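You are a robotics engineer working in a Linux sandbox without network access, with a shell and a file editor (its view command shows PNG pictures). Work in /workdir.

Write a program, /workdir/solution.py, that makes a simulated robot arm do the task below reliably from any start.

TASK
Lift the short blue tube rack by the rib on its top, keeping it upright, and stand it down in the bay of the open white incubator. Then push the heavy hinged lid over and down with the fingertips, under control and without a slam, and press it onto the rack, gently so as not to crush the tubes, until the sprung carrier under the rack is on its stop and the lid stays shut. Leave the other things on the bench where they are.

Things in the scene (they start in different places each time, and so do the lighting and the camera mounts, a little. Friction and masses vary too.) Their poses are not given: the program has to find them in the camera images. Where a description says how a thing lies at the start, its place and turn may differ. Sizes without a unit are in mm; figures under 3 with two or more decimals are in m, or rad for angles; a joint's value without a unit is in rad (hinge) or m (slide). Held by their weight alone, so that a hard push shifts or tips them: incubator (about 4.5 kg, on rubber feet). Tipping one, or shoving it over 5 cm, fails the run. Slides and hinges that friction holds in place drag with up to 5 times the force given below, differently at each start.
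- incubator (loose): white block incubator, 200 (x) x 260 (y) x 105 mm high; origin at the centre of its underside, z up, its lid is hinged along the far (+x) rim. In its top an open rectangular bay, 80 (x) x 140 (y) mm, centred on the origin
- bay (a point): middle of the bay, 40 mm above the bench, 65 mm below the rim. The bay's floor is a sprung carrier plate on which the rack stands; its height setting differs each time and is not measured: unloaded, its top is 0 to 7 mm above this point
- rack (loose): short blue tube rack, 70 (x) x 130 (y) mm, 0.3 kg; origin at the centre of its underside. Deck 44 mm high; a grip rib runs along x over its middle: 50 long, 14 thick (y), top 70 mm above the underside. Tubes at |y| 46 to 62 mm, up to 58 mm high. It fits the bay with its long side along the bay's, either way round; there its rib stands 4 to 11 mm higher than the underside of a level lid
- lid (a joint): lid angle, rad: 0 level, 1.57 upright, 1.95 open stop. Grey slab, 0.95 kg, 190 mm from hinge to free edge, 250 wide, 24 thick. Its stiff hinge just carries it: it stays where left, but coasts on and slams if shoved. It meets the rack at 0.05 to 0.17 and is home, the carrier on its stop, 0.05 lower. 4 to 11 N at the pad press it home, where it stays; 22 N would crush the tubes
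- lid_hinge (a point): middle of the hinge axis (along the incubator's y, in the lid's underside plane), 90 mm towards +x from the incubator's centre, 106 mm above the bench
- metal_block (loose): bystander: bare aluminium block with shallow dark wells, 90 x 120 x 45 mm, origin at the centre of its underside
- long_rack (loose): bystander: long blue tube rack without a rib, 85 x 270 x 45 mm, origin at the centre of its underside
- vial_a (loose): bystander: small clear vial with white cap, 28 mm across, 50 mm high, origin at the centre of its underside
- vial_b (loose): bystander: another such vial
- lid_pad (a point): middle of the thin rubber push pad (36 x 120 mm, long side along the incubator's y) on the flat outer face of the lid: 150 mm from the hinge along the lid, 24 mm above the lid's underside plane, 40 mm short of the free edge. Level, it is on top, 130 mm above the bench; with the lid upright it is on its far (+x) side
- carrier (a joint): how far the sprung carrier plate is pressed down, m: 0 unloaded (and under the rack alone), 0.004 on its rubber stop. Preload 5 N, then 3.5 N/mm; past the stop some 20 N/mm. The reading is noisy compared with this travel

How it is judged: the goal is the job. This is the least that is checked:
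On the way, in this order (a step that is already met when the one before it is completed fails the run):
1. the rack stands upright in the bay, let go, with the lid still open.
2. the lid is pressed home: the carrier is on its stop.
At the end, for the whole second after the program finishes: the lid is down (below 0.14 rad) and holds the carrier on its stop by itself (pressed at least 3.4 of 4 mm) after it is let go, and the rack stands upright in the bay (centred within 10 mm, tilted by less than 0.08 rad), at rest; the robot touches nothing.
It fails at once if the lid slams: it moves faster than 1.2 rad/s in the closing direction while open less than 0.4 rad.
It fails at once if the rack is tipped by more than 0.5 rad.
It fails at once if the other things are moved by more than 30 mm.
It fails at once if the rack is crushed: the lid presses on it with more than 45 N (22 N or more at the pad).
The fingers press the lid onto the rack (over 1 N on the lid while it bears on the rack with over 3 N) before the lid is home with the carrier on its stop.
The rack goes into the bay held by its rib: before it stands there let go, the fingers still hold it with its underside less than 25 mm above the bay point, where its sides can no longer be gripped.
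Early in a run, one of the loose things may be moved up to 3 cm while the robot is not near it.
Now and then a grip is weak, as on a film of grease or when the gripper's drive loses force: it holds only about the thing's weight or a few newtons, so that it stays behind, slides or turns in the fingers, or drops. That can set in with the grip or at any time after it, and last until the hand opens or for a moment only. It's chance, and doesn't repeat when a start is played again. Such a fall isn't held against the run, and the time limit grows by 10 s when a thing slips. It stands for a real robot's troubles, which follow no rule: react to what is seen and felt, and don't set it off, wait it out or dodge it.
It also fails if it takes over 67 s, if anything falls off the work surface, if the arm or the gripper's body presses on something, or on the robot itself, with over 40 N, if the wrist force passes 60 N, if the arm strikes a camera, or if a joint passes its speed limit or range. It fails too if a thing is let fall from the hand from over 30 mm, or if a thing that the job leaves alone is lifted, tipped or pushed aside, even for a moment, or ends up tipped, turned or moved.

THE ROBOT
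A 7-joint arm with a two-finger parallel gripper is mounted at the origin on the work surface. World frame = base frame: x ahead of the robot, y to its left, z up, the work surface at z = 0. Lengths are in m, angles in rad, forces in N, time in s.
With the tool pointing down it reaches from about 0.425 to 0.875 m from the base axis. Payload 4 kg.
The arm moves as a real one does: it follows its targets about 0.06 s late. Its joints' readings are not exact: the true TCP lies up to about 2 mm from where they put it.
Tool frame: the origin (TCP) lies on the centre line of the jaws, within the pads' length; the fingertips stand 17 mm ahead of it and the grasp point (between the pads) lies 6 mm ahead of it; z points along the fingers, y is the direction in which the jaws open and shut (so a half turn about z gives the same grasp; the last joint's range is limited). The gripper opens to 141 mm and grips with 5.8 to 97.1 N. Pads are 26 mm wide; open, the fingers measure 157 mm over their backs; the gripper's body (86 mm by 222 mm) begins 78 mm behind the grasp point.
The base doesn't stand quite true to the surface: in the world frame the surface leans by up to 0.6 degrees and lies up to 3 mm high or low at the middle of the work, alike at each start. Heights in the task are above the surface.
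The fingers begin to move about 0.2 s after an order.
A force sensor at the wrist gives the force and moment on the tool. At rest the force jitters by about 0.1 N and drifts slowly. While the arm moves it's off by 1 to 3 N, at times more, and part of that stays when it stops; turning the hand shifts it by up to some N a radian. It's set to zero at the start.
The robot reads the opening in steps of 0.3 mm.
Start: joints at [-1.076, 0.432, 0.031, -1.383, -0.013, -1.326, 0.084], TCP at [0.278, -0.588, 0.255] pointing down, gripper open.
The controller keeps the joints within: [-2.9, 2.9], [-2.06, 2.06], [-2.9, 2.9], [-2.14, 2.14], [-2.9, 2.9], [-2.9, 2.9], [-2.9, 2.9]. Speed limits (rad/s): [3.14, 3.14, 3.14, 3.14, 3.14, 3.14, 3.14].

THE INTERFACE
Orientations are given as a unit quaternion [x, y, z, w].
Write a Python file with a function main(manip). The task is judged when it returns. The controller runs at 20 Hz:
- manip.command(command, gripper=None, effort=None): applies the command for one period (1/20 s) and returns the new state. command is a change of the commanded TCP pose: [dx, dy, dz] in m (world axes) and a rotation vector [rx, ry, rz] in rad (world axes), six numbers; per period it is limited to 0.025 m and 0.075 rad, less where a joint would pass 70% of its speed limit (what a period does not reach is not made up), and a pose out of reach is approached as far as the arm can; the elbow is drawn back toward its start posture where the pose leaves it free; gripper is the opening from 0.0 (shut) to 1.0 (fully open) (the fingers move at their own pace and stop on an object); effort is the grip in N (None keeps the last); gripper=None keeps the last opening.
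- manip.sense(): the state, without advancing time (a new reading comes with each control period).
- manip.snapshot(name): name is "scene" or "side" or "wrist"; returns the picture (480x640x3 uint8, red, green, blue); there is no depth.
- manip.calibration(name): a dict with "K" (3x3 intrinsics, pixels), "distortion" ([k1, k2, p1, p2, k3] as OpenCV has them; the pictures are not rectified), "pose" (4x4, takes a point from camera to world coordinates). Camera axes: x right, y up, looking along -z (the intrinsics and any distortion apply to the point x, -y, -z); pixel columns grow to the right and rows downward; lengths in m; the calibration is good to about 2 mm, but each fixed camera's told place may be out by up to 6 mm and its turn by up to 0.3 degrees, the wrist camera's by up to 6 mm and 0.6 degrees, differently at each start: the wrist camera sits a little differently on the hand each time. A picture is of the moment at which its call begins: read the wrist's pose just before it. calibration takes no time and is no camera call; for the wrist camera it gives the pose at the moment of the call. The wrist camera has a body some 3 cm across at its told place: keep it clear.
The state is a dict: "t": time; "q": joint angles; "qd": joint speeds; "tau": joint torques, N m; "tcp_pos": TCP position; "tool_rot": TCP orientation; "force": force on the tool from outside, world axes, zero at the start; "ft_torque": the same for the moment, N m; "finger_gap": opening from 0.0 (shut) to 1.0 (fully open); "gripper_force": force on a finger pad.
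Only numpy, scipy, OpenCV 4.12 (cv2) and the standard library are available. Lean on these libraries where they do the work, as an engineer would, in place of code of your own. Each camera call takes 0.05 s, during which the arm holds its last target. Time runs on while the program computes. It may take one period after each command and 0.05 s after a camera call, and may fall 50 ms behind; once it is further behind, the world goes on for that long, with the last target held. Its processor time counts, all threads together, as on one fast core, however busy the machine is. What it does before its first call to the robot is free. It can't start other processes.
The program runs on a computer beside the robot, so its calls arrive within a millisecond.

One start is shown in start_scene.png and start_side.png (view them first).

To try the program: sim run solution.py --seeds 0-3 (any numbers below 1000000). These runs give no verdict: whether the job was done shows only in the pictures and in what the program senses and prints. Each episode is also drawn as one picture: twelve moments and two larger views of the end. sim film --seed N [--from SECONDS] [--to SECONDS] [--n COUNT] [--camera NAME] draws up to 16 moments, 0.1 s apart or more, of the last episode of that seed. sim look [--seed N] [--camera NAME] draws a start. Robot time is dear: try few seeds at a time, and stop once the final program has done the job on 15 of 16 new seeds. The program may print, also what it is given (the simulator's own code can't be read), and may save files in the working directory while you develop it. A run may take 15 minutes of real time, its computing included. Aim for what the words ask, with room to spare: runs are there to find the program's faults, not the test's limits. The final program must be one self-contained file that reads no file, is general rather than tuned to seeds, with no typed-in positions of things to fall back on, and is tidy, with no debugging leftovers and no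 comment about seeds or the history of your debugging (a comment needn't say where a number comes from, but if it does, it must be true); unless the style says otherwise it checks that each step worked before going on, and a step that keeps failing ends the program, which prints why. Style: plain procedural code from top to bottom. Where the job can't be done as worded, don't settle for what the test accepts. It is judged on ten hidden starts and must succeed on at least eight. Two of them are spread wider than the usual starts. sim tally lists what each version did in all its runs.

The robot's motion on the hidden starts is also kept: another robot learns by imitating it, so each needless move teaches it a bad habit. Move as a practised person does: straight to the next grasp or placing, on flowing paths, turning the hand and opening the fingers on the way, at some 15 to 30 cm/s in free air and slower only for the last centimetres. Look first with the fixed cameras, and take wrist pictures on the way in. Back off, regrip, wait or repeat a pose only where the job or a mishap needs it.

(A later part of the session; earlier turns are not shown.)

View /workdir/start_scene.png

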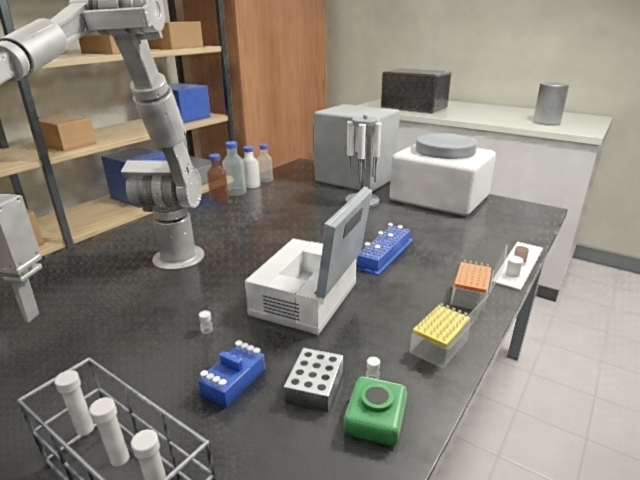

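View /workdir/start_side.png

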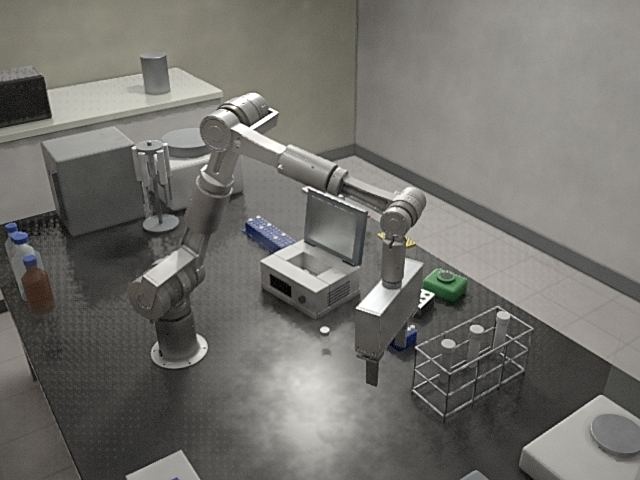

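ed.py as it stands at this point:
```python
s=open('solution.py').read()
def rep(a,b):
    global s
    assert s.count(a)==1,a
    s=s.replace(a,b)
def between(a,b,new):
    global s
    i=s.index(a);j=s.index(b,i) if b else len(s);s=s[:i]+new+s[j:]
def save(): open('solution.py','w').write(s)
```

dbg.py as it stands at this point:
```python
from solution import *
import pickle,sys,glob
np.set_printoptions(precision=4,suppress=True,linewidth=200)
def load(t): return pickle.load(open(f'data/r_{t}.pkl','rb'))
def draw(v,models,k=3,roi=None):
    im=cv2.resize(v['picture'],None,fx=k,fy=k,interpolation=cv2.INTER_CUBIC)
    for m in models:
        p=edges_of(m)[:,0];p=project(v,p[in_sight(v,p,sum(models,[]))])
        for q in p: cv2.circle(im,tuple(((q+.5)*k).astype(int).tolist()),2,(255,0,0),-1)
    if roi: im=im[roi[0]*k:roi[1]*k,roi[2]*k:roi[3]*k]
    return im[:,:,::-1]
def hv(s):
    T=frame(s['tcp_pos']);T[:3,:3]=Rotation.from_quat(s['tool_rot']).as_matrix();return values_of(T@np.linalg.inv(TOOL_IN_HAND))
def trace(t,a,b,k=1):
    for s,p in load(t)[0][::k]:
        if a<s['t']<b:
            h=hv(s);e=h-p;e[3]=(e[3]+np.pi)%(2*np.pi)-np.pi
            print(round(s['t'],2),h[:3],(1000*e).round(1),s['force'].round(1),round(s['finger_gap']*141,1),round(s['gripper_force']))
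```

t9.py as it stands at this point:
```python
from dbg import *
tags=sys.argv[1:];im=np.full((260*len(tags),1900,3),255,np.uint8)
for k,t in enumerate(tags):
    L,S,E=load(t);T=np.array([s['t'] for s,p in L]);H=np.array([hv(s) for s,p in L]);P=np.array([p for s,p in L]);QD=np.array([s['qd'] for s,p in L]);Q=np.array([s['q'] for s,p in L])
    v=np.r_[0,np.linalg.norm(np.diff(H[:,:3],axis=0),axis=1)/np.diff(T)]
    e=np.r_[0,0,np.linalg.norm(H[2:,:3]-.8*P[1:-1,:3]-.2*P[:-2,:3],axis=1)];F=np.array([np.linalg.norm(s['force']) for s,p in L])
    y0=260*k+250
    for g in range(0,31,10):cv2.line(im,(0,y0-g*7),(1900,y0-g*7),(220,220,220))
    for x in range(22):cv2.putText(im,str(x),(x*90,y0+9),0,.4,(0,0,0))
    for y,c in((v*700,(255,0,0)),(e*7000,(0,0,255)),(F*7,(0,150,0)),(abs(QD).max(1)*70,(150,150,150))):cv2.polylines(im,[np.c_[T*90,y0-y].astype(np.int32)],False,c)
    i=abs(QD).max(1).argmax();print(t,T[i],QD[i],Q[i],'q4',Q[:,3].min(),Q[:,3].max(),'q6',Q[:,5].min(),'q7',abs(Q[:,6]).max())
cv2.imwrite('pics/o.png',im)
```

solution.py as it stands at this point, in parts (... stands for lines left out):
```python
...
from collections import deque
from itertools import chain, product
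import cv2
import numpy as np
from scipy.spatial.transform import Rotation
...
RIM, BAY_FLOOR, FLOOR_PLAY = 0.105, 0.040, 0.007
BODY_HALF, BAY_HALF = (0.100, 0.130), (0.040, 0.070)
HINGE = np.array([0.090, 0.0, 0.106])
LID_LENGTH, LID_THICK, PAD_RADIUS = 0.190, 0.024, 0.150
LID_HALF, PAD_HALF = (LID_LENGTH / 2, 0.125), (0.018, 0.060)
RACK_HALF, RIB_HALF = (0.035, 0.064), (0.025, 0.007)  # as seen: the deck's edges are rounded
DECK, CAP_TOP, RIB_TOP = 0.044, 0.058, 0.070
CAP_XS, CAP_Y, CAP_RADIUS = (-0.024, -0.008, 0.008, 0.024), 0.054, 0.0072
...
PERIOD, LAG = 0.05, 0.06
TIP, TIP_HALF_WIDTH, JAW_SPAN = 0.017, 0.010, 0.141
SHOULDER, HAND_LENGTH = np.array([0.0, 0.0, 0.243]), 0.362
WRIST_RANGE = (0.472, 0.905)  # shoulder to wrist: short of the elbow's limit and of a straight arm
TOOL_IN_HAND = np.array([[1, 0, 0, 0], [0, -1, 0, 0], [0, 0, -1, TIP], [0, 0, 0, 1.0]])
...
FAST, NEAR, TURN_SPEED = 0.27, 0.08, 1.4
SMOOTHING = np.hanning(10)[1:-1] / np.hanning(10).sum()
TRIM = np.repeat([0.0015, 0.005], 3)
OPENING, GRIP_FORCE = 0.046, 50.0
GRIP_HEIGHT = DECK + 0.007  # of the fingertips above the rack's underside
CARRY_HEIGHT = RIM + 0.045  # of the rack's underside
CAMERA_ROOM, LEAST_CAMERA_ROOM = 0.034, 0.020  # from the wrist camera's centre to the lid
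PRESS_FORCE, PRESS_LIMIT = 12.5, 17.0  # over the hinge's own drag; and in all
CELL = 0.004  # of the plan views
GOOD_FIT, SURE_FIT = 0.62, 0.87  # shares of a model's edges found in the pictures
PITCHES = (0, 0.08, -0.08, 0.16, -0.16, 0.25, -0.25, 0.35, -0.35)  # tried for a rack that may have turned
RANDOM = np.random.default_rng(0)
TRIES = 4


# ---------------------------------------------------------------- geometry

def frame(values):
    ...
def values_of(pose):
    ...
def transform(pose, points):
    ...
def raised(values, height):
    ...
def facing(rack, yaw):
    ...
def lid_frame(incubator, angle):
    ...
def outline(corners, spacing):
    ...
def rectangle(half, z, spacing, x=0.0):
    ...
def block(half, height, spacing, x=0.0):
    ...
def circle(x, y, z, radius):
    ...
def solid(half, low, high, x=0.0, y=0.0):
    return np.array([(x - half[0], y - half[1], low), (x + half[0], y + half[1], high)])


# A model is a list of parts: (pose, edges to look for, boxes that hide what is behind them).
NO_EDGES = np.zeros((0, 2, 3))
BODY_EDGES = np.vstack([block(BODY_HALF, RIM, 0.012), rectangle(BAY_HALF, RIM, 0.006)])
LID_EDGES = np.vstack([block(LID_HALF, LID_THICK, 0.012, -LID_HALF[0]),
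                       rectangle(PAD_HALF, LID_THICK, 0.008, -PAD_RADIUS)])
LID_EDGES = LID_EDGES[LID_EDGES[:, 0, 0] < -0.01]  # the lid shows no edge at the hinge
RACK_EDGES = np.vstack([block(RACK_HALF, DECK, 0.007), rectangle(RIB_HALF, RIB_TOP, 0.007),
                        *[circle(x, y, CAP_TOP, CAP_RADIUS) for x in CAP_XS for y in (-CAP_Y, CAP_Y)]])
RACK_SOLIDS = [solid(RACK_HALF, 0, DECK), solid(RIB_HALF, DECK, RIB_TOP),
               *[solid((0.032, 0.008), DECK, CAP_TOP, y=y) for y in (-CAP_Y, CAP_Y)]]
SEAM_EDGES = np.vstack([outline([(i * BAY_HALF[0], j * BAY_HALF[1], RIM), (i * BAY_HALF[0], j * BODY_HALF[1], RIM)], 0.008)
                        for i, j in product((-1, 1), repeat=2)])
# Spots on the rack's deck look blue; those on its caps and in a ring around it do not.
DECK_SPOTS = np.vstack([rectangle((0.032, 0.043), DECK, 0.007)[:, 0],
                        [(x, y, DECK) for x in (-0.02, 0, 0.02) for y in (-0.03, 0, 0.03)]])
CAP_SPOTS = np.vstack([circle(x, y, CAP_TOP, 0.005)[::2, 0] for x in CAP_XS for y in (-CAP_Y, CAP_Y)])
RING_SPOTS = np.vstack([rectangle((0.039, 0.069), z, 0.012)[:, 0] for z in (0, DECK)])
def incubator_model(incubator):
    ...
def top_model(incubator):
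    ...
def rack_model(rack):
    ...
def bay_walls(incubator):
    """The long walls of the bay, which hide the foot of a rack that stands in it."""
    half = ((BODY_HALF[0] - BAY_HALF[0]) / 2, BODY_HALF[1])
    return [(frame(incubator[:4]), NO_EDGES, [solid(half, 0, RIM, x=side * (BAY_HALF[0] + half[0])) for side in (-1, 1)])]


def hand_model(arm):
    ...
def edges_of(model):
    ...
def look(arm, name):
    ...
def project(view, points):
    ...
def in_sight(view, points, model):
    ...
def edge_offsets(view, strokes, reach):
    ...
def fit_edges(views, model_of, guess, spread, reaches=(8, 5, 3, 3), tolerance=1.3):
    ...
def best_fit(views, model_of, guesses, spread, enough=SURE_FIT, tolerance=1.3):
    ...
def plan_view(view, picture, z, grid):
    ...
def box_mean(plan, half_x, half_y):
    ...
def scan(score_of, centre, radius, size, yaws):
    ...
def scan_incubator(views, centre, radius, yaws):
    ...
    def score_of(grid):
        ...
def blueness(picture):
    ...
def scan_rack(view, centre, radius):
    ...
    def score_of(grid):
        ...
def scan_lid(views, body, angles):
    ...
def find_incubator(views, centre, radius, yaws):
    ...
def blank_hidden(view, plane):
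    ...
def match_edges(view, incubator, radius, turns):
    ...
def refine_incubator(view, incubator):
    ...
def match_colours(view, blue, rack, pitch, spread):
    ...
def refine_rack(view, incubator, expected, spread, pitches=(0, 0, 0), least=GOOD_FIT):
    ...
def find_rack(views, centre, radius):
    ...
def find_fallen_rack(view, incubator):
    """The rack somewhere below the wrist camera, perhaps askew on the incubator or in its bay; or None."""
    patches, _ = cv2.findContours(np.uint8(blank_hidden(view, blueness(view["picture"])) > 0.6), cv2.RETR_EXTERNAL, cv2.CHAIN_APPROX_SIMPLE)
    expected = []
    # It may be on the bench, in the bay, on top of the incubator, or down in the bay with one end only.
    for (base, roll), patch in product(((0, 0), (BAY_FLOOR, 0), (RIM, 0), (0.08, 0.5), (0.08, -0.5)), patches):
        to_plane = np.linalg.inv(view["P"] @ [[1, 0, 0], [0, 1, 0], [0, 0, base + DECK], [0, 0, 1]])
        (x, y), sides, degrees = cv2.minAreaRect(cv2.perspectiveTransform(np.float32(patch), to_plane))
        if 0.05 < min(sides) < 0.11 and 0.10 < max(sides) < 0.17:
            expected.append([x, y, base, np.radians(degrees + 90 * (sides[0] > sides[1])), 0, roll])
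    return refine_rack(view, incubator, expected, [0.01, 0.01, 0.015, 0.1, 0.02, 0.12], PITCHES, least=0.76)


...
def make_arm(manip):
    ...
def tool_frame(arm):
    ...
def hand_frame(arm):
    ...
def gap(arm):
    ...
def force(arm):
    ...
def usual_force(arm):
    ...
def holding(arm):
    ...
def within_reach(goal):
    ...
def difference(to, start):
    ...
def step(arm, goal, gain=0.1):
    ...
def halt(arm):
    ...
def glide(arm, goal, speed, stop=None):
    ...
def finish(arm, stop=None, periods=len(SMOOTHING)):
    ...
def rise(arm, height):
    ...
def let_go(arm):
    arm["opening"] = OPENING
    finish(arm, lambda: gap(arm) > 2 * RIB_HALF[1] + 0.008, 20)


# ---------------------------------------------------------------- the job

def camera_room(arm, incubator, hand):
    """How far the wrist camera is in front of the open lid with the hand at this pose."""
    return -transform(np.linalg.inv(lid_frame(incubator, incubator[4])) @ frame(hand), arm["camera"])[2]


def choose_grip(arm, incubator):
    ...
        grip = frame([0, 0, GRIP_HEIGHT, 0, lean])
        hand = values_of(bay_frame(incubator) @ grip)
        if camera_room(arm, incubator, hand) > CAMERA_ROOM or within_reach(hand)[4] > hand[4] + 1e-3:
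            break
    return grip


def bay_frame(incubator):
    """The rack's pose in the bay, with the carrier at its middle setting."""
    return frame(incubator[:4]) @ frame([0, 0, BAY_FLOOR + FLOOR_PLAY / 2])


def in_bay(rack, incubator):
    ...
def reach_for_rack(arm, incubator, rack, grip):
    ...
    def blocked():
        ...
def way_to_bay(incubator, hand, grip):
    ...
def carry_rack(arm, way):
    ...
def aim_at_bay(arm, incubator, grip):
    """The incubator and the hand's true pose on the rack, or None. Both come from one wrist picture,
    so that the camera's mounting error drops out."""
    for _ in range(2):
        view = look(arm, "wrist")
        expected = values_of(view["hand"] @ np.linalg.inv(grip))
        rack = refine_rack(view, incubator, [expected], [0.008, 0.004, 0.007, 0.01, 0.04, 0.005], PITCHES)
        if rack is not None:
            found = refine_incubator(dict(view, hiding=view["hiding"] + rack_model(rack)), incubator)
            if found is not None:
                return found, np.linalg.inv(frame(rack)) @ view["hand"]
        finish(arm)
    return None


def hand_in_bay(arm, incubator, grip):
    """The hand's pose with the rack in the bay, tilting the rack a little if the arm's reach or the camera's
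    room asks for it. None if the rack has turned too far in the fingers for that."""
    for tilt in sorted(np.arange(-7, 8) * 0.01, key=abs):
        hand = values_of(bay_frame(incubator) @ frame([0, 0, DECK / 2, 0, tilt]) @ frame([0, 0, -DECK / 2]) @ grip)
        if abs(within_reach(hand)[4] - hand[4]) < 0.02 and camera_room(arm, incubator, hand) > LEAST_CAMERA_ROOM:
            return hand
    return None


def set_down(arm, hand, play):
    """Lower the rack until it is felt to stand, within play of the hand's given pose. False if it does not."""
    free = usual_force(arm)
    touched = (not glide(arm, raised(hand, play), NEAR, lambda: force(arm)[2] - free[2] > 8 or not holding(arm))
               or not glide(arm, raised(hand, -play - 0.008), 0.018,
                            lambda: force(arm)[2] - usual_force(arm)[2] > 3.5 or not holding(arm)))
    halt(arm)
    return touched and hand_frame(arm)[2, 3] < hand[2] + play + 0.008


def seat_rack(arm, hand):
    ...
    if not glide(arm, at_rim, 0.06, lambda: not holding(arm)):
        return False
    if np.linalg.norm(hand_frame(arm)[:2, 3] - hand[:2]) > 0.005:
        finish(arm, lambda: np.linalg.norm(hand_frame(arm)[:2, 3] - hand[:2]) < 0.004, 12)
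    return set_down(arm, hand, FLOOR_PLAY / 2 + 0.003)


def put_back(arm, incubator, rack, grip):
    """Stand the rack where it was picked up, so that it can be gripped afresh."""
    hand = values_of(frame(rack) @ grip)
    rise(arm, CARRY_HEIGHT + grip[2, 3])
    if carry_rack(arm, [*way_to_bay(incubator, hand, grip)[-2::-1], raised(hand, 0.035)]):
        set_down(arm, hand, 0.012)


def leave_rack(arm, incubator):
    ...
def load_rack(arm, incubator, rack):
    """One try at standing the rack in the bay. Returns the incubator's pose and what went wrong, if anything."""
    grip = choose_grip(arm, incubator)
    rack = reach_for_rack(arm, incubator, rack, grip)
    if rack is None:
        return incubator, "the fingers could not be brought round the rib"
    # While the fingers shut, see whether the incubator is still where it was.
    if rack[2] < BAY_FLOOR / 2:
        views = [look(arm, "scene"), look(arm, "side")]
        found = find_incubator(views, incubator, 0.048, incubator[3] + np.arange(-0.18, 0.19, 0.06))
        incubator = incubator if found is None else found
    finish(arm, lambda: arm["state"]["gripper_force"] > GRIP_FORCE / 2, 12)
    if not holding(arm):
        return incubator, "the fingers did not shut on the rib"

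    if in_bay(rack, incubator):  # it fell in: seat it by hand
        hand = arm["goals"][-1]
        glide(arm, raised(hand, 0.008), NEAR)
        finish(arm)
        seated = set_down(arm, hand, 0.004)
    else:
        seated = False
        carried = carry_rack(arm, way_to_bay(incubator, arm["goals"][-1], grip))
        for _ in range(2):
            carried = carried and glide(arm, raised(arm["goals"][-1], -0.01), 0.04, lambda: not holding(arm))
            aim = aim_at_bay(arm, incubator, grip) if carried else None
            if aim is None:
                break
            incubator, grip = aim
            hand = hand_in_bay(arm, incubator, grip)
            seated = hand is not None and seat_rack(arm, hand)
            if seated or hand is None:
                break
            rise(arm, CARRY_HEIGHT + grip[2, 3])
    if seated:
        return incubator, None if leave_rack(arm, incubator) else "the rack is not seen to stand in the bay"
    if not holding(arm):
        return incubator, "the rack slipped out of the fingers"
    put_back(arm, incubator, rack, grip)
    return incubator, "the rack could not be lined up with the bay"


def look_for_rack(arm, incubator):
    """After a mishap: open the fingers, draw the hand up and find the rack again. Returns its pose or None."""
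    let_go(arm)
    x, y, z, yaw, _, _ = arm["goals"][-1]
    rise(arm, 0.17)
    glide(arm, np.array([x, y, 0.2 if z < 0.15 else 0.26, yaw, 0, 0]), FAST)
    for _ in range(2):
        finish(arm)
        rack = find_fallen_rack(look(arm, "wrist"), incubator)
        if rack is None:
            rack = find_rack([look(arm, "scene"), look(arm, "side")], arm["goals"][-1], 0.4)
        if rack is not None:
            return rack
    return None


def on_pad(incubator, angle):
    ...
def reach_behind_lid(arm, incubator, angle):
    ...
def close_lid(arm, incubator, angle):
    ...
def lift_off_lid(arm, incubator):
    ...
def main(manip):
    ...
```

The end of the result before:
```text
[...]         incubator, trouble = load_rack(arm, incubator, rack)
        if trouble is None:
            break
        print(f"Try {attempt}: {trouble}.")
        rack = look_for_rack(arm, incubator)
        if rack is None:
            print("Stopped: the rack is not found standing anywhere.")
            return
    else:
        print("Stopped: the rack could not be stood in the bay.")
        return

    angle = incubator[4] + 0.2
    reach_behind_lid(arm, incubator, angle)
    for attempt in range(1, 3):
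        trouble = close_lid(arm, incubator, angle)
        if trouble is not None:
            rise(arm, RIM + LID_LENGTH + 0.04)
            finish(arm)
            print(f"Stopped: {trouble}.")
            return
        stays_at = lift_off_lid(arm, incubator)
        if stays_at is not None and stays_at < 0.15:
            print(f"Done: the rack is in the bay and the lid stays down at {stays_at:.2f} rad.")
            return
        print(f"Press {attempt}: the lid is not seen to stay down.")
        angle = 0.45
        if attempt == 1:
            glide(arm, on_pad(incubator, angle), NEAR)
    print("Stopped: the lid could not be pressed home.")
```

```bash
cd /workdir; python3 - <<'E'
from ed import *
between("def camera_room","def bay_frame",'''def roomiest(arm, incubator, hands, room):
    """Of these hand poses at the bay, the first that is within reach and leaves the wrist camera this much room
    from the open lid, or else the one that comes nearest. Returns it, and whether it has all it needs."""
    to_lid = np.linalg.inv(lid_frame(incubator, incubator[4]))
    best = None, np.inf
    for hand in hands:
        out_of_reach = HAND_LENGTH * abs(within_reach(hand)[4] - hand[4])
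        cramped = room + transform(to_lid @ frame(hand), arm["camera"])[2]
        best = min(best, (hand, max(out_of_reach - 0.002, 0) + max(cramped, 0)), key=lambda option: option[1])
        if best[1] == 0:
            break
    return best[0], best[1] == 0


def choose_grip(arm, incubator):
    """The hand's pose on the rack: over the rib, and leaning if the camera or the arm's reach needs that."""
    bay = bay_frame(incubator)
    hands = (values_of(bay @ frame([0, 0, GRIP_HEIGHT, 0, 0.01 * lean])) for lean in sorted(range(-20, 21), key=abs))
    return np.linalg.inv(bay) @ frame(roomiest(arm, incubator, hands, CAMERA_ROOM)[0])


''')
between("def hand_in_bay","def set_down",'''def hand_in_bay(arm, incubator, grip):
    """The hand's pose with the rack in the bay, tilting the rack a little if the camera or the arm's reach
    needs that; and whether this is enough."""
    tilts = (frame([0, 0, DECK / 2, 0, 0.01 * tilt]) @ frame([0, 0, -DECK / 2]) for tilt in sorted(range(-6, 7), key=abs))
    hands = (values_of(bay_frame(incubator) @ tilt @ grip) for tilt in tilts)
    return roomiest(arm, incubator, hands, LEAST_CAMERA_ROOM)


''')
rep('''        rack = refine_rack(view, incubator, [expected], [0.008, 0.004, 0.007, 0.01, 0.04, 0.005], PITCHES)
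''','''        spread = [0.008, 0.004, 0.007, 0.01, 0.04, 0.005]
        rack = refine_rack(view, incubator, [expected], spread, PITCHES[:3], least=0.76)
        if rack is None or abs(rack[4] - expected[4]) > TURNED:
            rack = refine_rack(view, incubator, [expected], spread, PITCHES)
''')
rep("RANDOM = np","TURNED = 0.04  # a pitch in the fingers that is more than the pictures' error\nRANDOM = np")
between("    if in_bay(rack, incubator):  # it fell in","def look_for_rack",'''    if in_bay(rack, incubator):  # it fell in: lift it a little and stand it down by hand
        hand = arm["goals"][-1]
        glide(arm, raised(hand, 0.008), NEAR)
        finish(arm)
        seated = set_down(arm, hand, 0.004)
    elif carry_rack(arm, way_to_bay(incubator, arm["goals"][-1], grip)):
        incubator, grip, seated = insert_rack(arm, incubator, grip)
    else:
        seated = False
    if seated:
        return incubator, None if leave_rack(arm, incubator) else "the rack is not seen to stand in the bay"
    if not holding(arm):
        return incubator, "the rack slipped out of the fingers"
    put_back(arm, incubator, rack, grip)
    return incubator, "the rack could not be lined up with the bay"


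''')
rep('''def put_back''','''def insert_rack(arm, incubator, grip):
    """From over the bay, aim and lower the rack in. Returns the incubator, the grip and whether the rack stands."""
    lean = values_of(grip)[4]
    for attempt in range(2):
        if attempt > 0:
            rise(arm, CARRY_HEIGHT + grip[2, 3])
        glide(arm, raised(arm["goals"][-1], -0.01), 0.04)
        aim = aim_at_bay(arm, incubator, grip) if holding(arm) else None
        if aim is None:
            break
        incubator, grip = aim
        hand, has_room = hand_in_bay(arm, incubator, grip)
        if not has_room and abs(values_of(grip)[4] - lean) > TURNED:
            break
        if seat_rack(arm, hand):
            return incubator, grip, True
        if not holding(arm):
            break
    return incubator, grip, False


def put_back''')
rep('''    tilts = (frame([0, 0, DECK / 2, 0, 0.01 * tilt]) @ frame([0, 0, -DECK / 2]) for tilt in sorted(range(-6, 7), key=abs))
    hands = (values_of(bay_frame(incubator) @ tilt @ grip) for tilt in tilts)
''','''    middle, back = bay_frame(incubator) @ frame([0, 0, DECK / 2]), frame([0, 0, -DECK / 2]) @ grip
    hands = (values_of(middle @ frame([0, 0, 0, 0, 0.01 * tilt]) @ back) for tilt in sorted(range(-6, 7), key=abs))
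''')
rep('''SEAM_EDGES = np.vstack([outline([(i * BAY_HALF[0], j * BAY_HALF[1], RIM), (i * BAY_HALF[0], j * BODY_HALF[1], RIM)], 0.008)''','''SEAM_EDGES = np.vstack([outline([(i * BAY_HALF[0], j * y, RIM) for y in (BAY_HALF[1], BODY_HALF[1])], 0.008)''')
save()
E
awk 'length>120{print FILENAME":"FNR": "length}' solution.py
python3 - <<'E'
from dbg import *
arm={'camera':np.array([.0783,-.0041,.1955])}
for r in(.39,.41,.43,.46,.62):
    o=[]
    for l in(1.55,1.6,1.65,1.8):
        inc=np.array([r,0,0,-.1,l]);g=choose_grip(arm,inc);h,ok=hand_in_bay(arm,inc,g)
        o.append((round(values_of(g)[4],2),ok,round(-1e3*transform(np.linalg.inv(lid_frame(inc,l))@frame(within_reach(h)),arm['camera'])[2])))
    print(r,[(float(a),bool(b),c) for a,b,c in o])
for t in 'e0eb1 9c828 8b354 4429e 41a5d d9009'.split():
    L,S,E=load(t);t1=[x[2] for x in E if x[0]=='close_lid'][0];t2=[x[2] for x in E if x[0]=='set_down'][0]
    print(t,' '.join(f"{hv(s)[2]*1e3:.1f}:{s['force'][2]:.1f}" for s,p in L if t1-1.0<s['t']<t1+.2))
    print('   max |F| in insertion',max(np.linalg.norm(s['force'][:2]) for s,p in L if t2-1.5<s['t']<t2).round(1),max(s['force'][2] for s,p in L if t2-1.5<s['t']<t2+.3).round(1))
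E
python3 t9.py e0eb1 9c828 8b354 4429e
```

View /workdir/pics/o.png

```text
solution.py:155: 122
solution.py:433: 140
0.39 [(0.08, False, -9), (0.08, False, 0), (0.08, False, 8), (0.09, True, 35)]
0.41 [(0.02, False, 2), (0.02, False, 11), (0.02, False, 20), (0.03, True, 47)]
0.43 [(-0.03, False, 13), (-0.03, True, 22), (-0.03, True, 31), (0.0, True, 53)]
0.46 [(-0.11, True, 29), (-0.09, True, 35), (-0.04, True, 34), (0.0, True, 53)]
0.62 [(-0.14, True, 36), (-0.09, True, 35), (-0.04, True, 34), (0.0, True, 53)]
e0eb1 158.3:1.0 156.7:1.5 155.2:1.6 153.6:2.0 152.1:2.1 150.6:1.8 149.1:1.8 147.7:2.9 146.4:3.5 145.0:5.0 143.7:6.1 142.4:6.7 141.3:7.1 140.2:8.5 139.4:9.1 138.9:11.4 138.7:12.3 138.5:12.9 138.3:13.9 138.2:14.5 138.1:14.5 138.0:14.1 138.0:14.2
   max |F| in insertion 1.5 5.6
9c828 159.3:1.4 157.8:1.1 156.0:1.0 154.3:0.6 152.5:0.5 150.8:0.2 149.1:0.5 147.5:1.5 146.1:3.2 144.8:3.5 143.5:5.5 142.2:6.0 141.1:7.0 140.1:8.0 139.3:8.8 138.8:10.8 138.5:11.8 138.3:12.5 138.2:12.8 138.1:13.6 138.0:14.0 138.0:13.7 138.0:13.4
   max |F| in insertion 1.2 5.9
8b354 163.0:1.9 161.4:1.4 159.8:2.2 158.2:2.0 156.7:1.7 155.2:1.9 153.7:1.6 152.3:2.8 151.0:3.3 149.7:4.1 148.5:5.2 147.3:6.4 146.2:7.0 145.1:8.2 144.2:9.0 143.3:9.1 142.8:11.4 142.5:12.9 142.2:13.6 142.0:14.2 141.9:14.8 141.9:14.5 141.9:13.6
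   max |F| in insertion 1.9 5.3
4429e 171.2:1.2 169.3:0.6 167.4:0.9 165.6:0.8 163.9:0.7 162.2:0.5 160.6:1.0 159.0:0.9 157.5:0.7 156.0:1.5 154.6:2.6 153.3:3.6 151.9:4.7 150.5:5.5 149.1:6.5 147.9:7.6 146.9:8.8 146.3:11.6 145.8:12.8 145.6:14.0 145.4:14.5 145.4:13.6 145.4:13.6
   max |F| in insertion 1.1 5.9
41a5d 158.5:1.4 156.9:1.7 155.4:1.6 153.8:1.5 152.3:1.3 150.8:1.8 149.3:1.6 148.0:3.0 146.7:4.2 145.4:5.0 144.2:6.0 143.0:6.7 141.9:7.6 140.9:8.1 140.0:8.5 139.3:10.9 139.0:11.9 138.7:13.1 138.6:14.0 138.4:14.6 138.3:14.6 138.3:14.2 138.3:14.2
   max |F| in insertion 1.8 4.5
d9009 171.7:1.3 170.0:1.1 168.3:1.4 166.7:1.0 165.0:1.0 163.4:0.5 161.8:0.8 160.2:0.7 158.7:0.9 157.1:1.3 155.7:1.9 154.3:2.7 152.9:3.3 151.5:4.9 150.1:5.5 148.8:6.5 147.7:8.0 146.8:10.7 146.3:13.0 145.9:14.1 145.6:14.6 145.6:14.0 145.6:14.2
   max |F| in insertion 1.5 5.9
e0eb1 5.2 [ 0.4108 -0.3061 -0.0633 -0.1372  0.019  -0.1765  1.7603] [-0.1702  0.1363  0.0277 -1.9132 -0.0048 -1.0893 -0.2324] q4 -1.9418759241346244 -0.7596747331814878 q6 -1.9832554917662235 q7 1.0128040358553898
9c828 10.1333 [-0.1877  0.4854  0.1887  1.2479 -0.0015 -1.1154 -0.0302] [ 0.1253  0.4546  0.0923 -1.217  -0.0154 -1.5438  0.3056] q4 -1.8553594308129522 -0.7147275012849361 q6 -1.9386257184262938 q7 0.4083781601269774
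8b354 10.0333 [-0.1532  0.5721  0.19    1.2207 -0.0765 -0.9328 -0.0012] [ 0.0697  0.4517  0.0891 -1.2036 -0.0041 -1.6484  0.2019] q4 -1.9408923191684129 -0.7309126058464367 q6 -1.9471222619926174 q7 0.6068181751779779
4429e 5.125 [ 0.4859 -0.1988 -0.0046 -0.0638  0.0002 -0.1242  1.8022] [-0.1267  0.1456  0.055  -1.9024 -0.0059 -1.0852 -0.2534] q4 -1.928141606564496 -0.7443517505015737 q6 -1.9670707323189203 q7 1.2997550562273077
```

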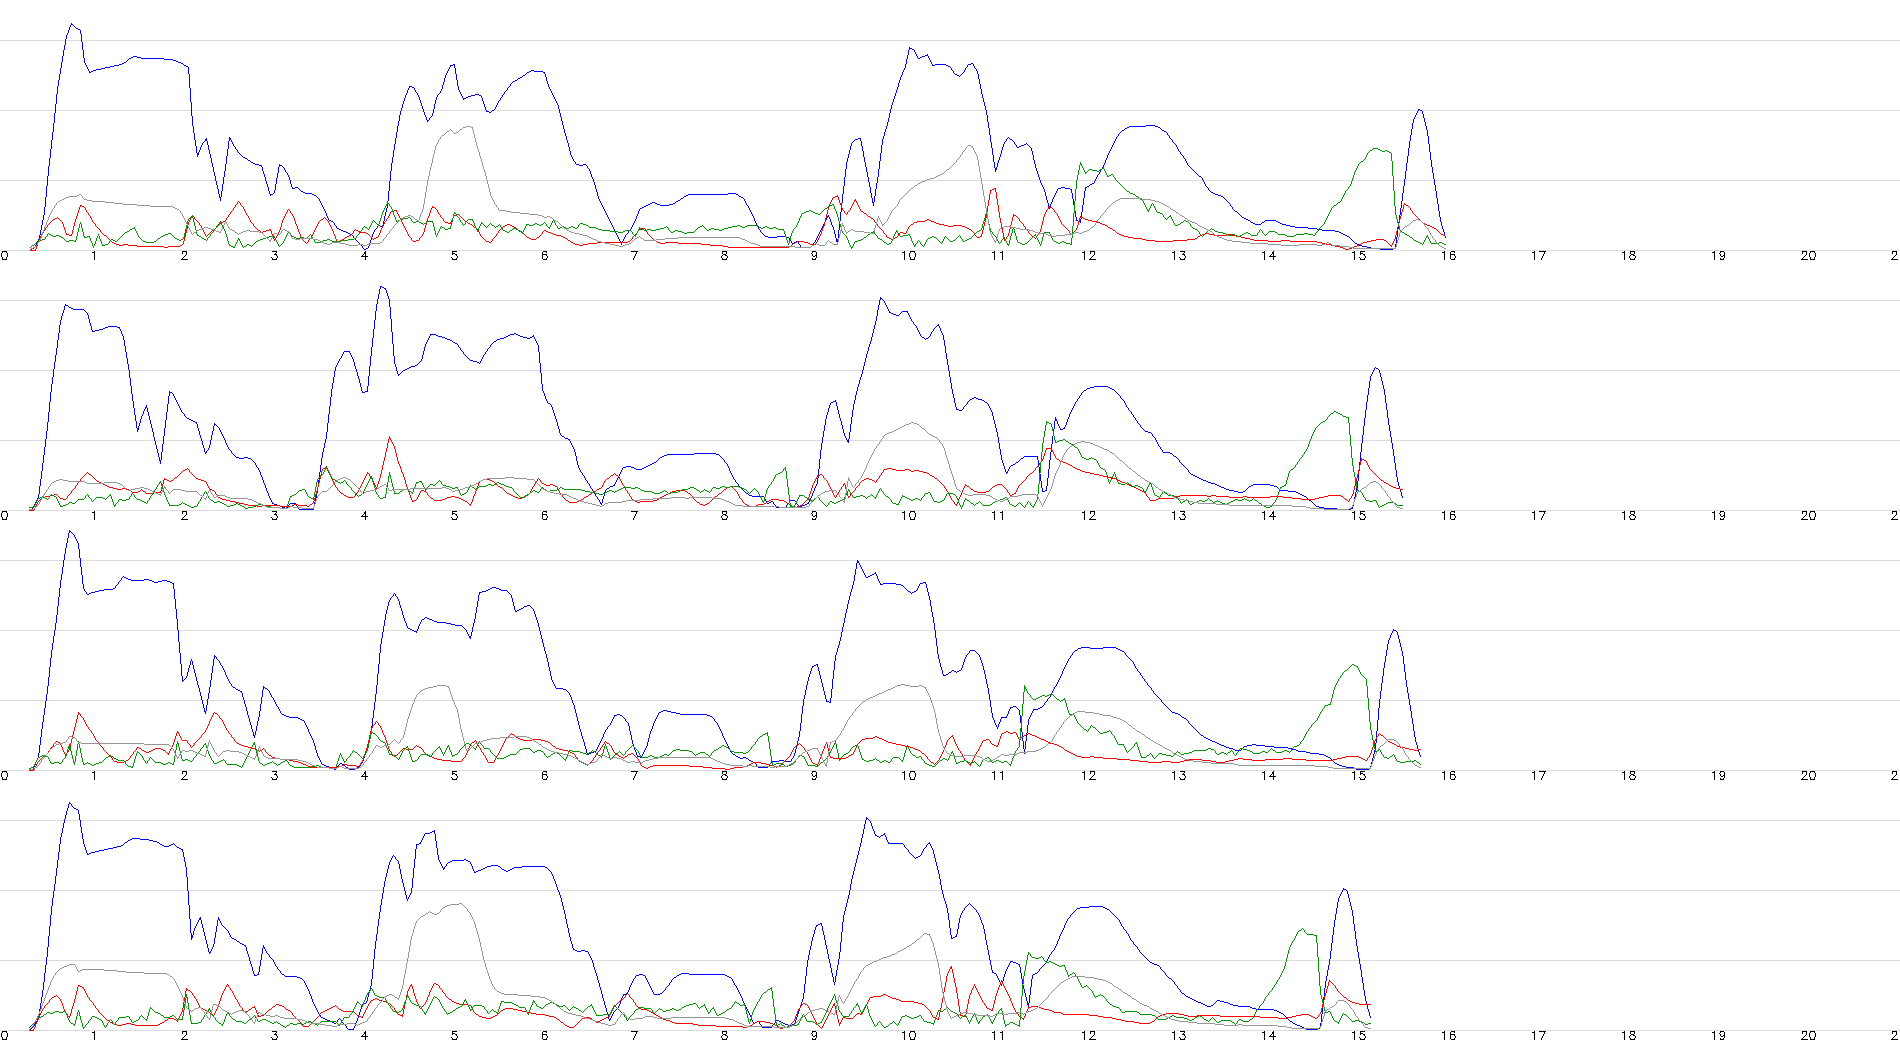

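```bash
cd /workdir; sed -n '155p;433p' solution.py; python3 - <<'E'
from ed import *
rep("    return [(frame(incubator[:4]), NO_EDGES, [solid(half, 0, RIM, x=side * (BAY_HALF[0] + half[0])) for side in (-1, 1)])]","    walls = [solid(half, 0, RIM, x=side * (BAY_HALF[0] + half[0])) for side in (-1, 1)]\n    return [(frame(incubator[:4]), NO_EDGES, walls)]")
rep('''    return refine_rack(view, incubator, expected, [0.01, 0.01, 0.015, 0.1, 0.02, 0.12], PITCHES, least=0.76)''','''    return refine_rack(view, incubator, expected, [0.01, 0.01, 0.015, 0.1, 0.02, 0.12], PITCHES, least=0.76)''')
save()
E
awk 'length>120{print FNR": "$0}' solution.py; sed -n '1,52p' solution.py
```

```text
    return [(frame(incubator[:4]), NO_EDGES, [solid(half, 0, RIM, x=side * (BAY_HALF[0] + half[0])) for side in (-1, 1)])]
    patches, _ = cv2.findContours(np.uint8(blank_hidden(view, blueness(view["picture"])) > 0.6), cv2.RETR_EXTERNAL, cv2.CHAIN_APPROX_SIMPLE)
434:     patches, _ = cv2.findContours(np.uint8(blank_hidden(view, blueness(view["picture"])) > 0.6), cv2.RETR_EXTERNAL, cv2.CHAIN_APPROX_SIMPLE)
"""Stand the short blue rack in the incubator's bay, then close the lid and press it home.

Things are found by a coarse search in plan view and then by fitting their known edges to the pictures.
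A hand pose is (x, y, z, yaw, pitch, roll) of the point between the fingertips. With all angles zero the
fingers point down, open along y, and the wrist camera is on the +x side; a positive pitch leans the
wrist towards the camera's side. Lengths are in m, angles in rad, forces in N.
"""
from collections import deque
from itertools import chain, product

import cv2
import numpy as np
from scipy.spatial.transform import Rotation

cv2.setNumThreads(1)

# The incubator and the rack.
RIM, BAY_FLOOR, FLOOR_PLAY = 0.105, 0.040, 0.007
BODY_HALF, BAY_HALF = (0.100, 0.130), (0.040, 0.070)
HINGE = np.array([0.090, 0.0, 0.106])
LID_LENGTH, LID_THICK, PAD_RADIUS = 0.190, 0.024, 0.150
LID_HALF, PAD_HALF = (LID_LENGTH / 2, 0.125), (0.018, 0.060)
RACK_HALF, RIB_HALF = (0.035, 0.064), (0.025, 0.007)  # as seen: the deck's edges are rounded
DECK, CAP_TOP, RIB_TOP = 0.044, 0.058, 0.070
CAP_XS, CAP_Y, CAP_RADIUS = (-0.024, -0.008, 0.008, 0.024), 0.054, 0.0072

# The robot.
PERIOD, LAG = 0.05, 0.06
TIP, TIP_HALF_WIDTH, JAW_SPAN = 0.017, 0.010, 0.141
SHOULDER, HAND_LENGTH = np.array([0.0, 0.0, 0.243]), 0.362
WRIST_RANGE = (0.472, 0.905)  # shoulder to wrist: short of the elbow's limit and of a straight arm
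TOOL_IN_HAND = np.array([[1, 0, 0, 0], [0, -1, 0, 0], [0, 0, -1, TIP], [0, 0, 0, 1.0]])

# The way the job is done.
FAST, NEAR, TURN_SPEED = 0.27, 0.08, 1.4
SMOOTHING = np.hanning(10)[1:-1] / np.hanning(10).sum()
TRIM = np.repeat([0.0015, 0.005], 3)
OPENING, GRIP_FORCE = 0.046, 50.0
GRIP_HEIGHT = DECK + 0.007  # of the fingertips above the rack's underside
CARRY_HEIGHT = RIM + 0.045  # of the rack's underside
CAMERA_ROOM, LEAST_CAMERA_ROOM = 0.034, 0.020  # from the wrist camera's centre to the lid
PRESS_FORCE, PRESS_LIMIT = 12.5, 17.0  # over the hinge's own drag; and in all
CELL = 0.004  # of the plan views
GOOD_FIT, SURE_FIT = 0.62, 0.87  # shares of a model's edges found in the pictures
PITCHES = (0, 0.08, -0.08, 0.16, -0.16, 0.25, -0.25, 0.35, -0.35)  # tried for a rack that may have turned
TURNED = 0.04  # a pitch in the fingers that is more than the pictures' error
RANDOM = np.random.default_rng(0)
TRIES = 4


# ---------------------------------------------------------------- geometry
```

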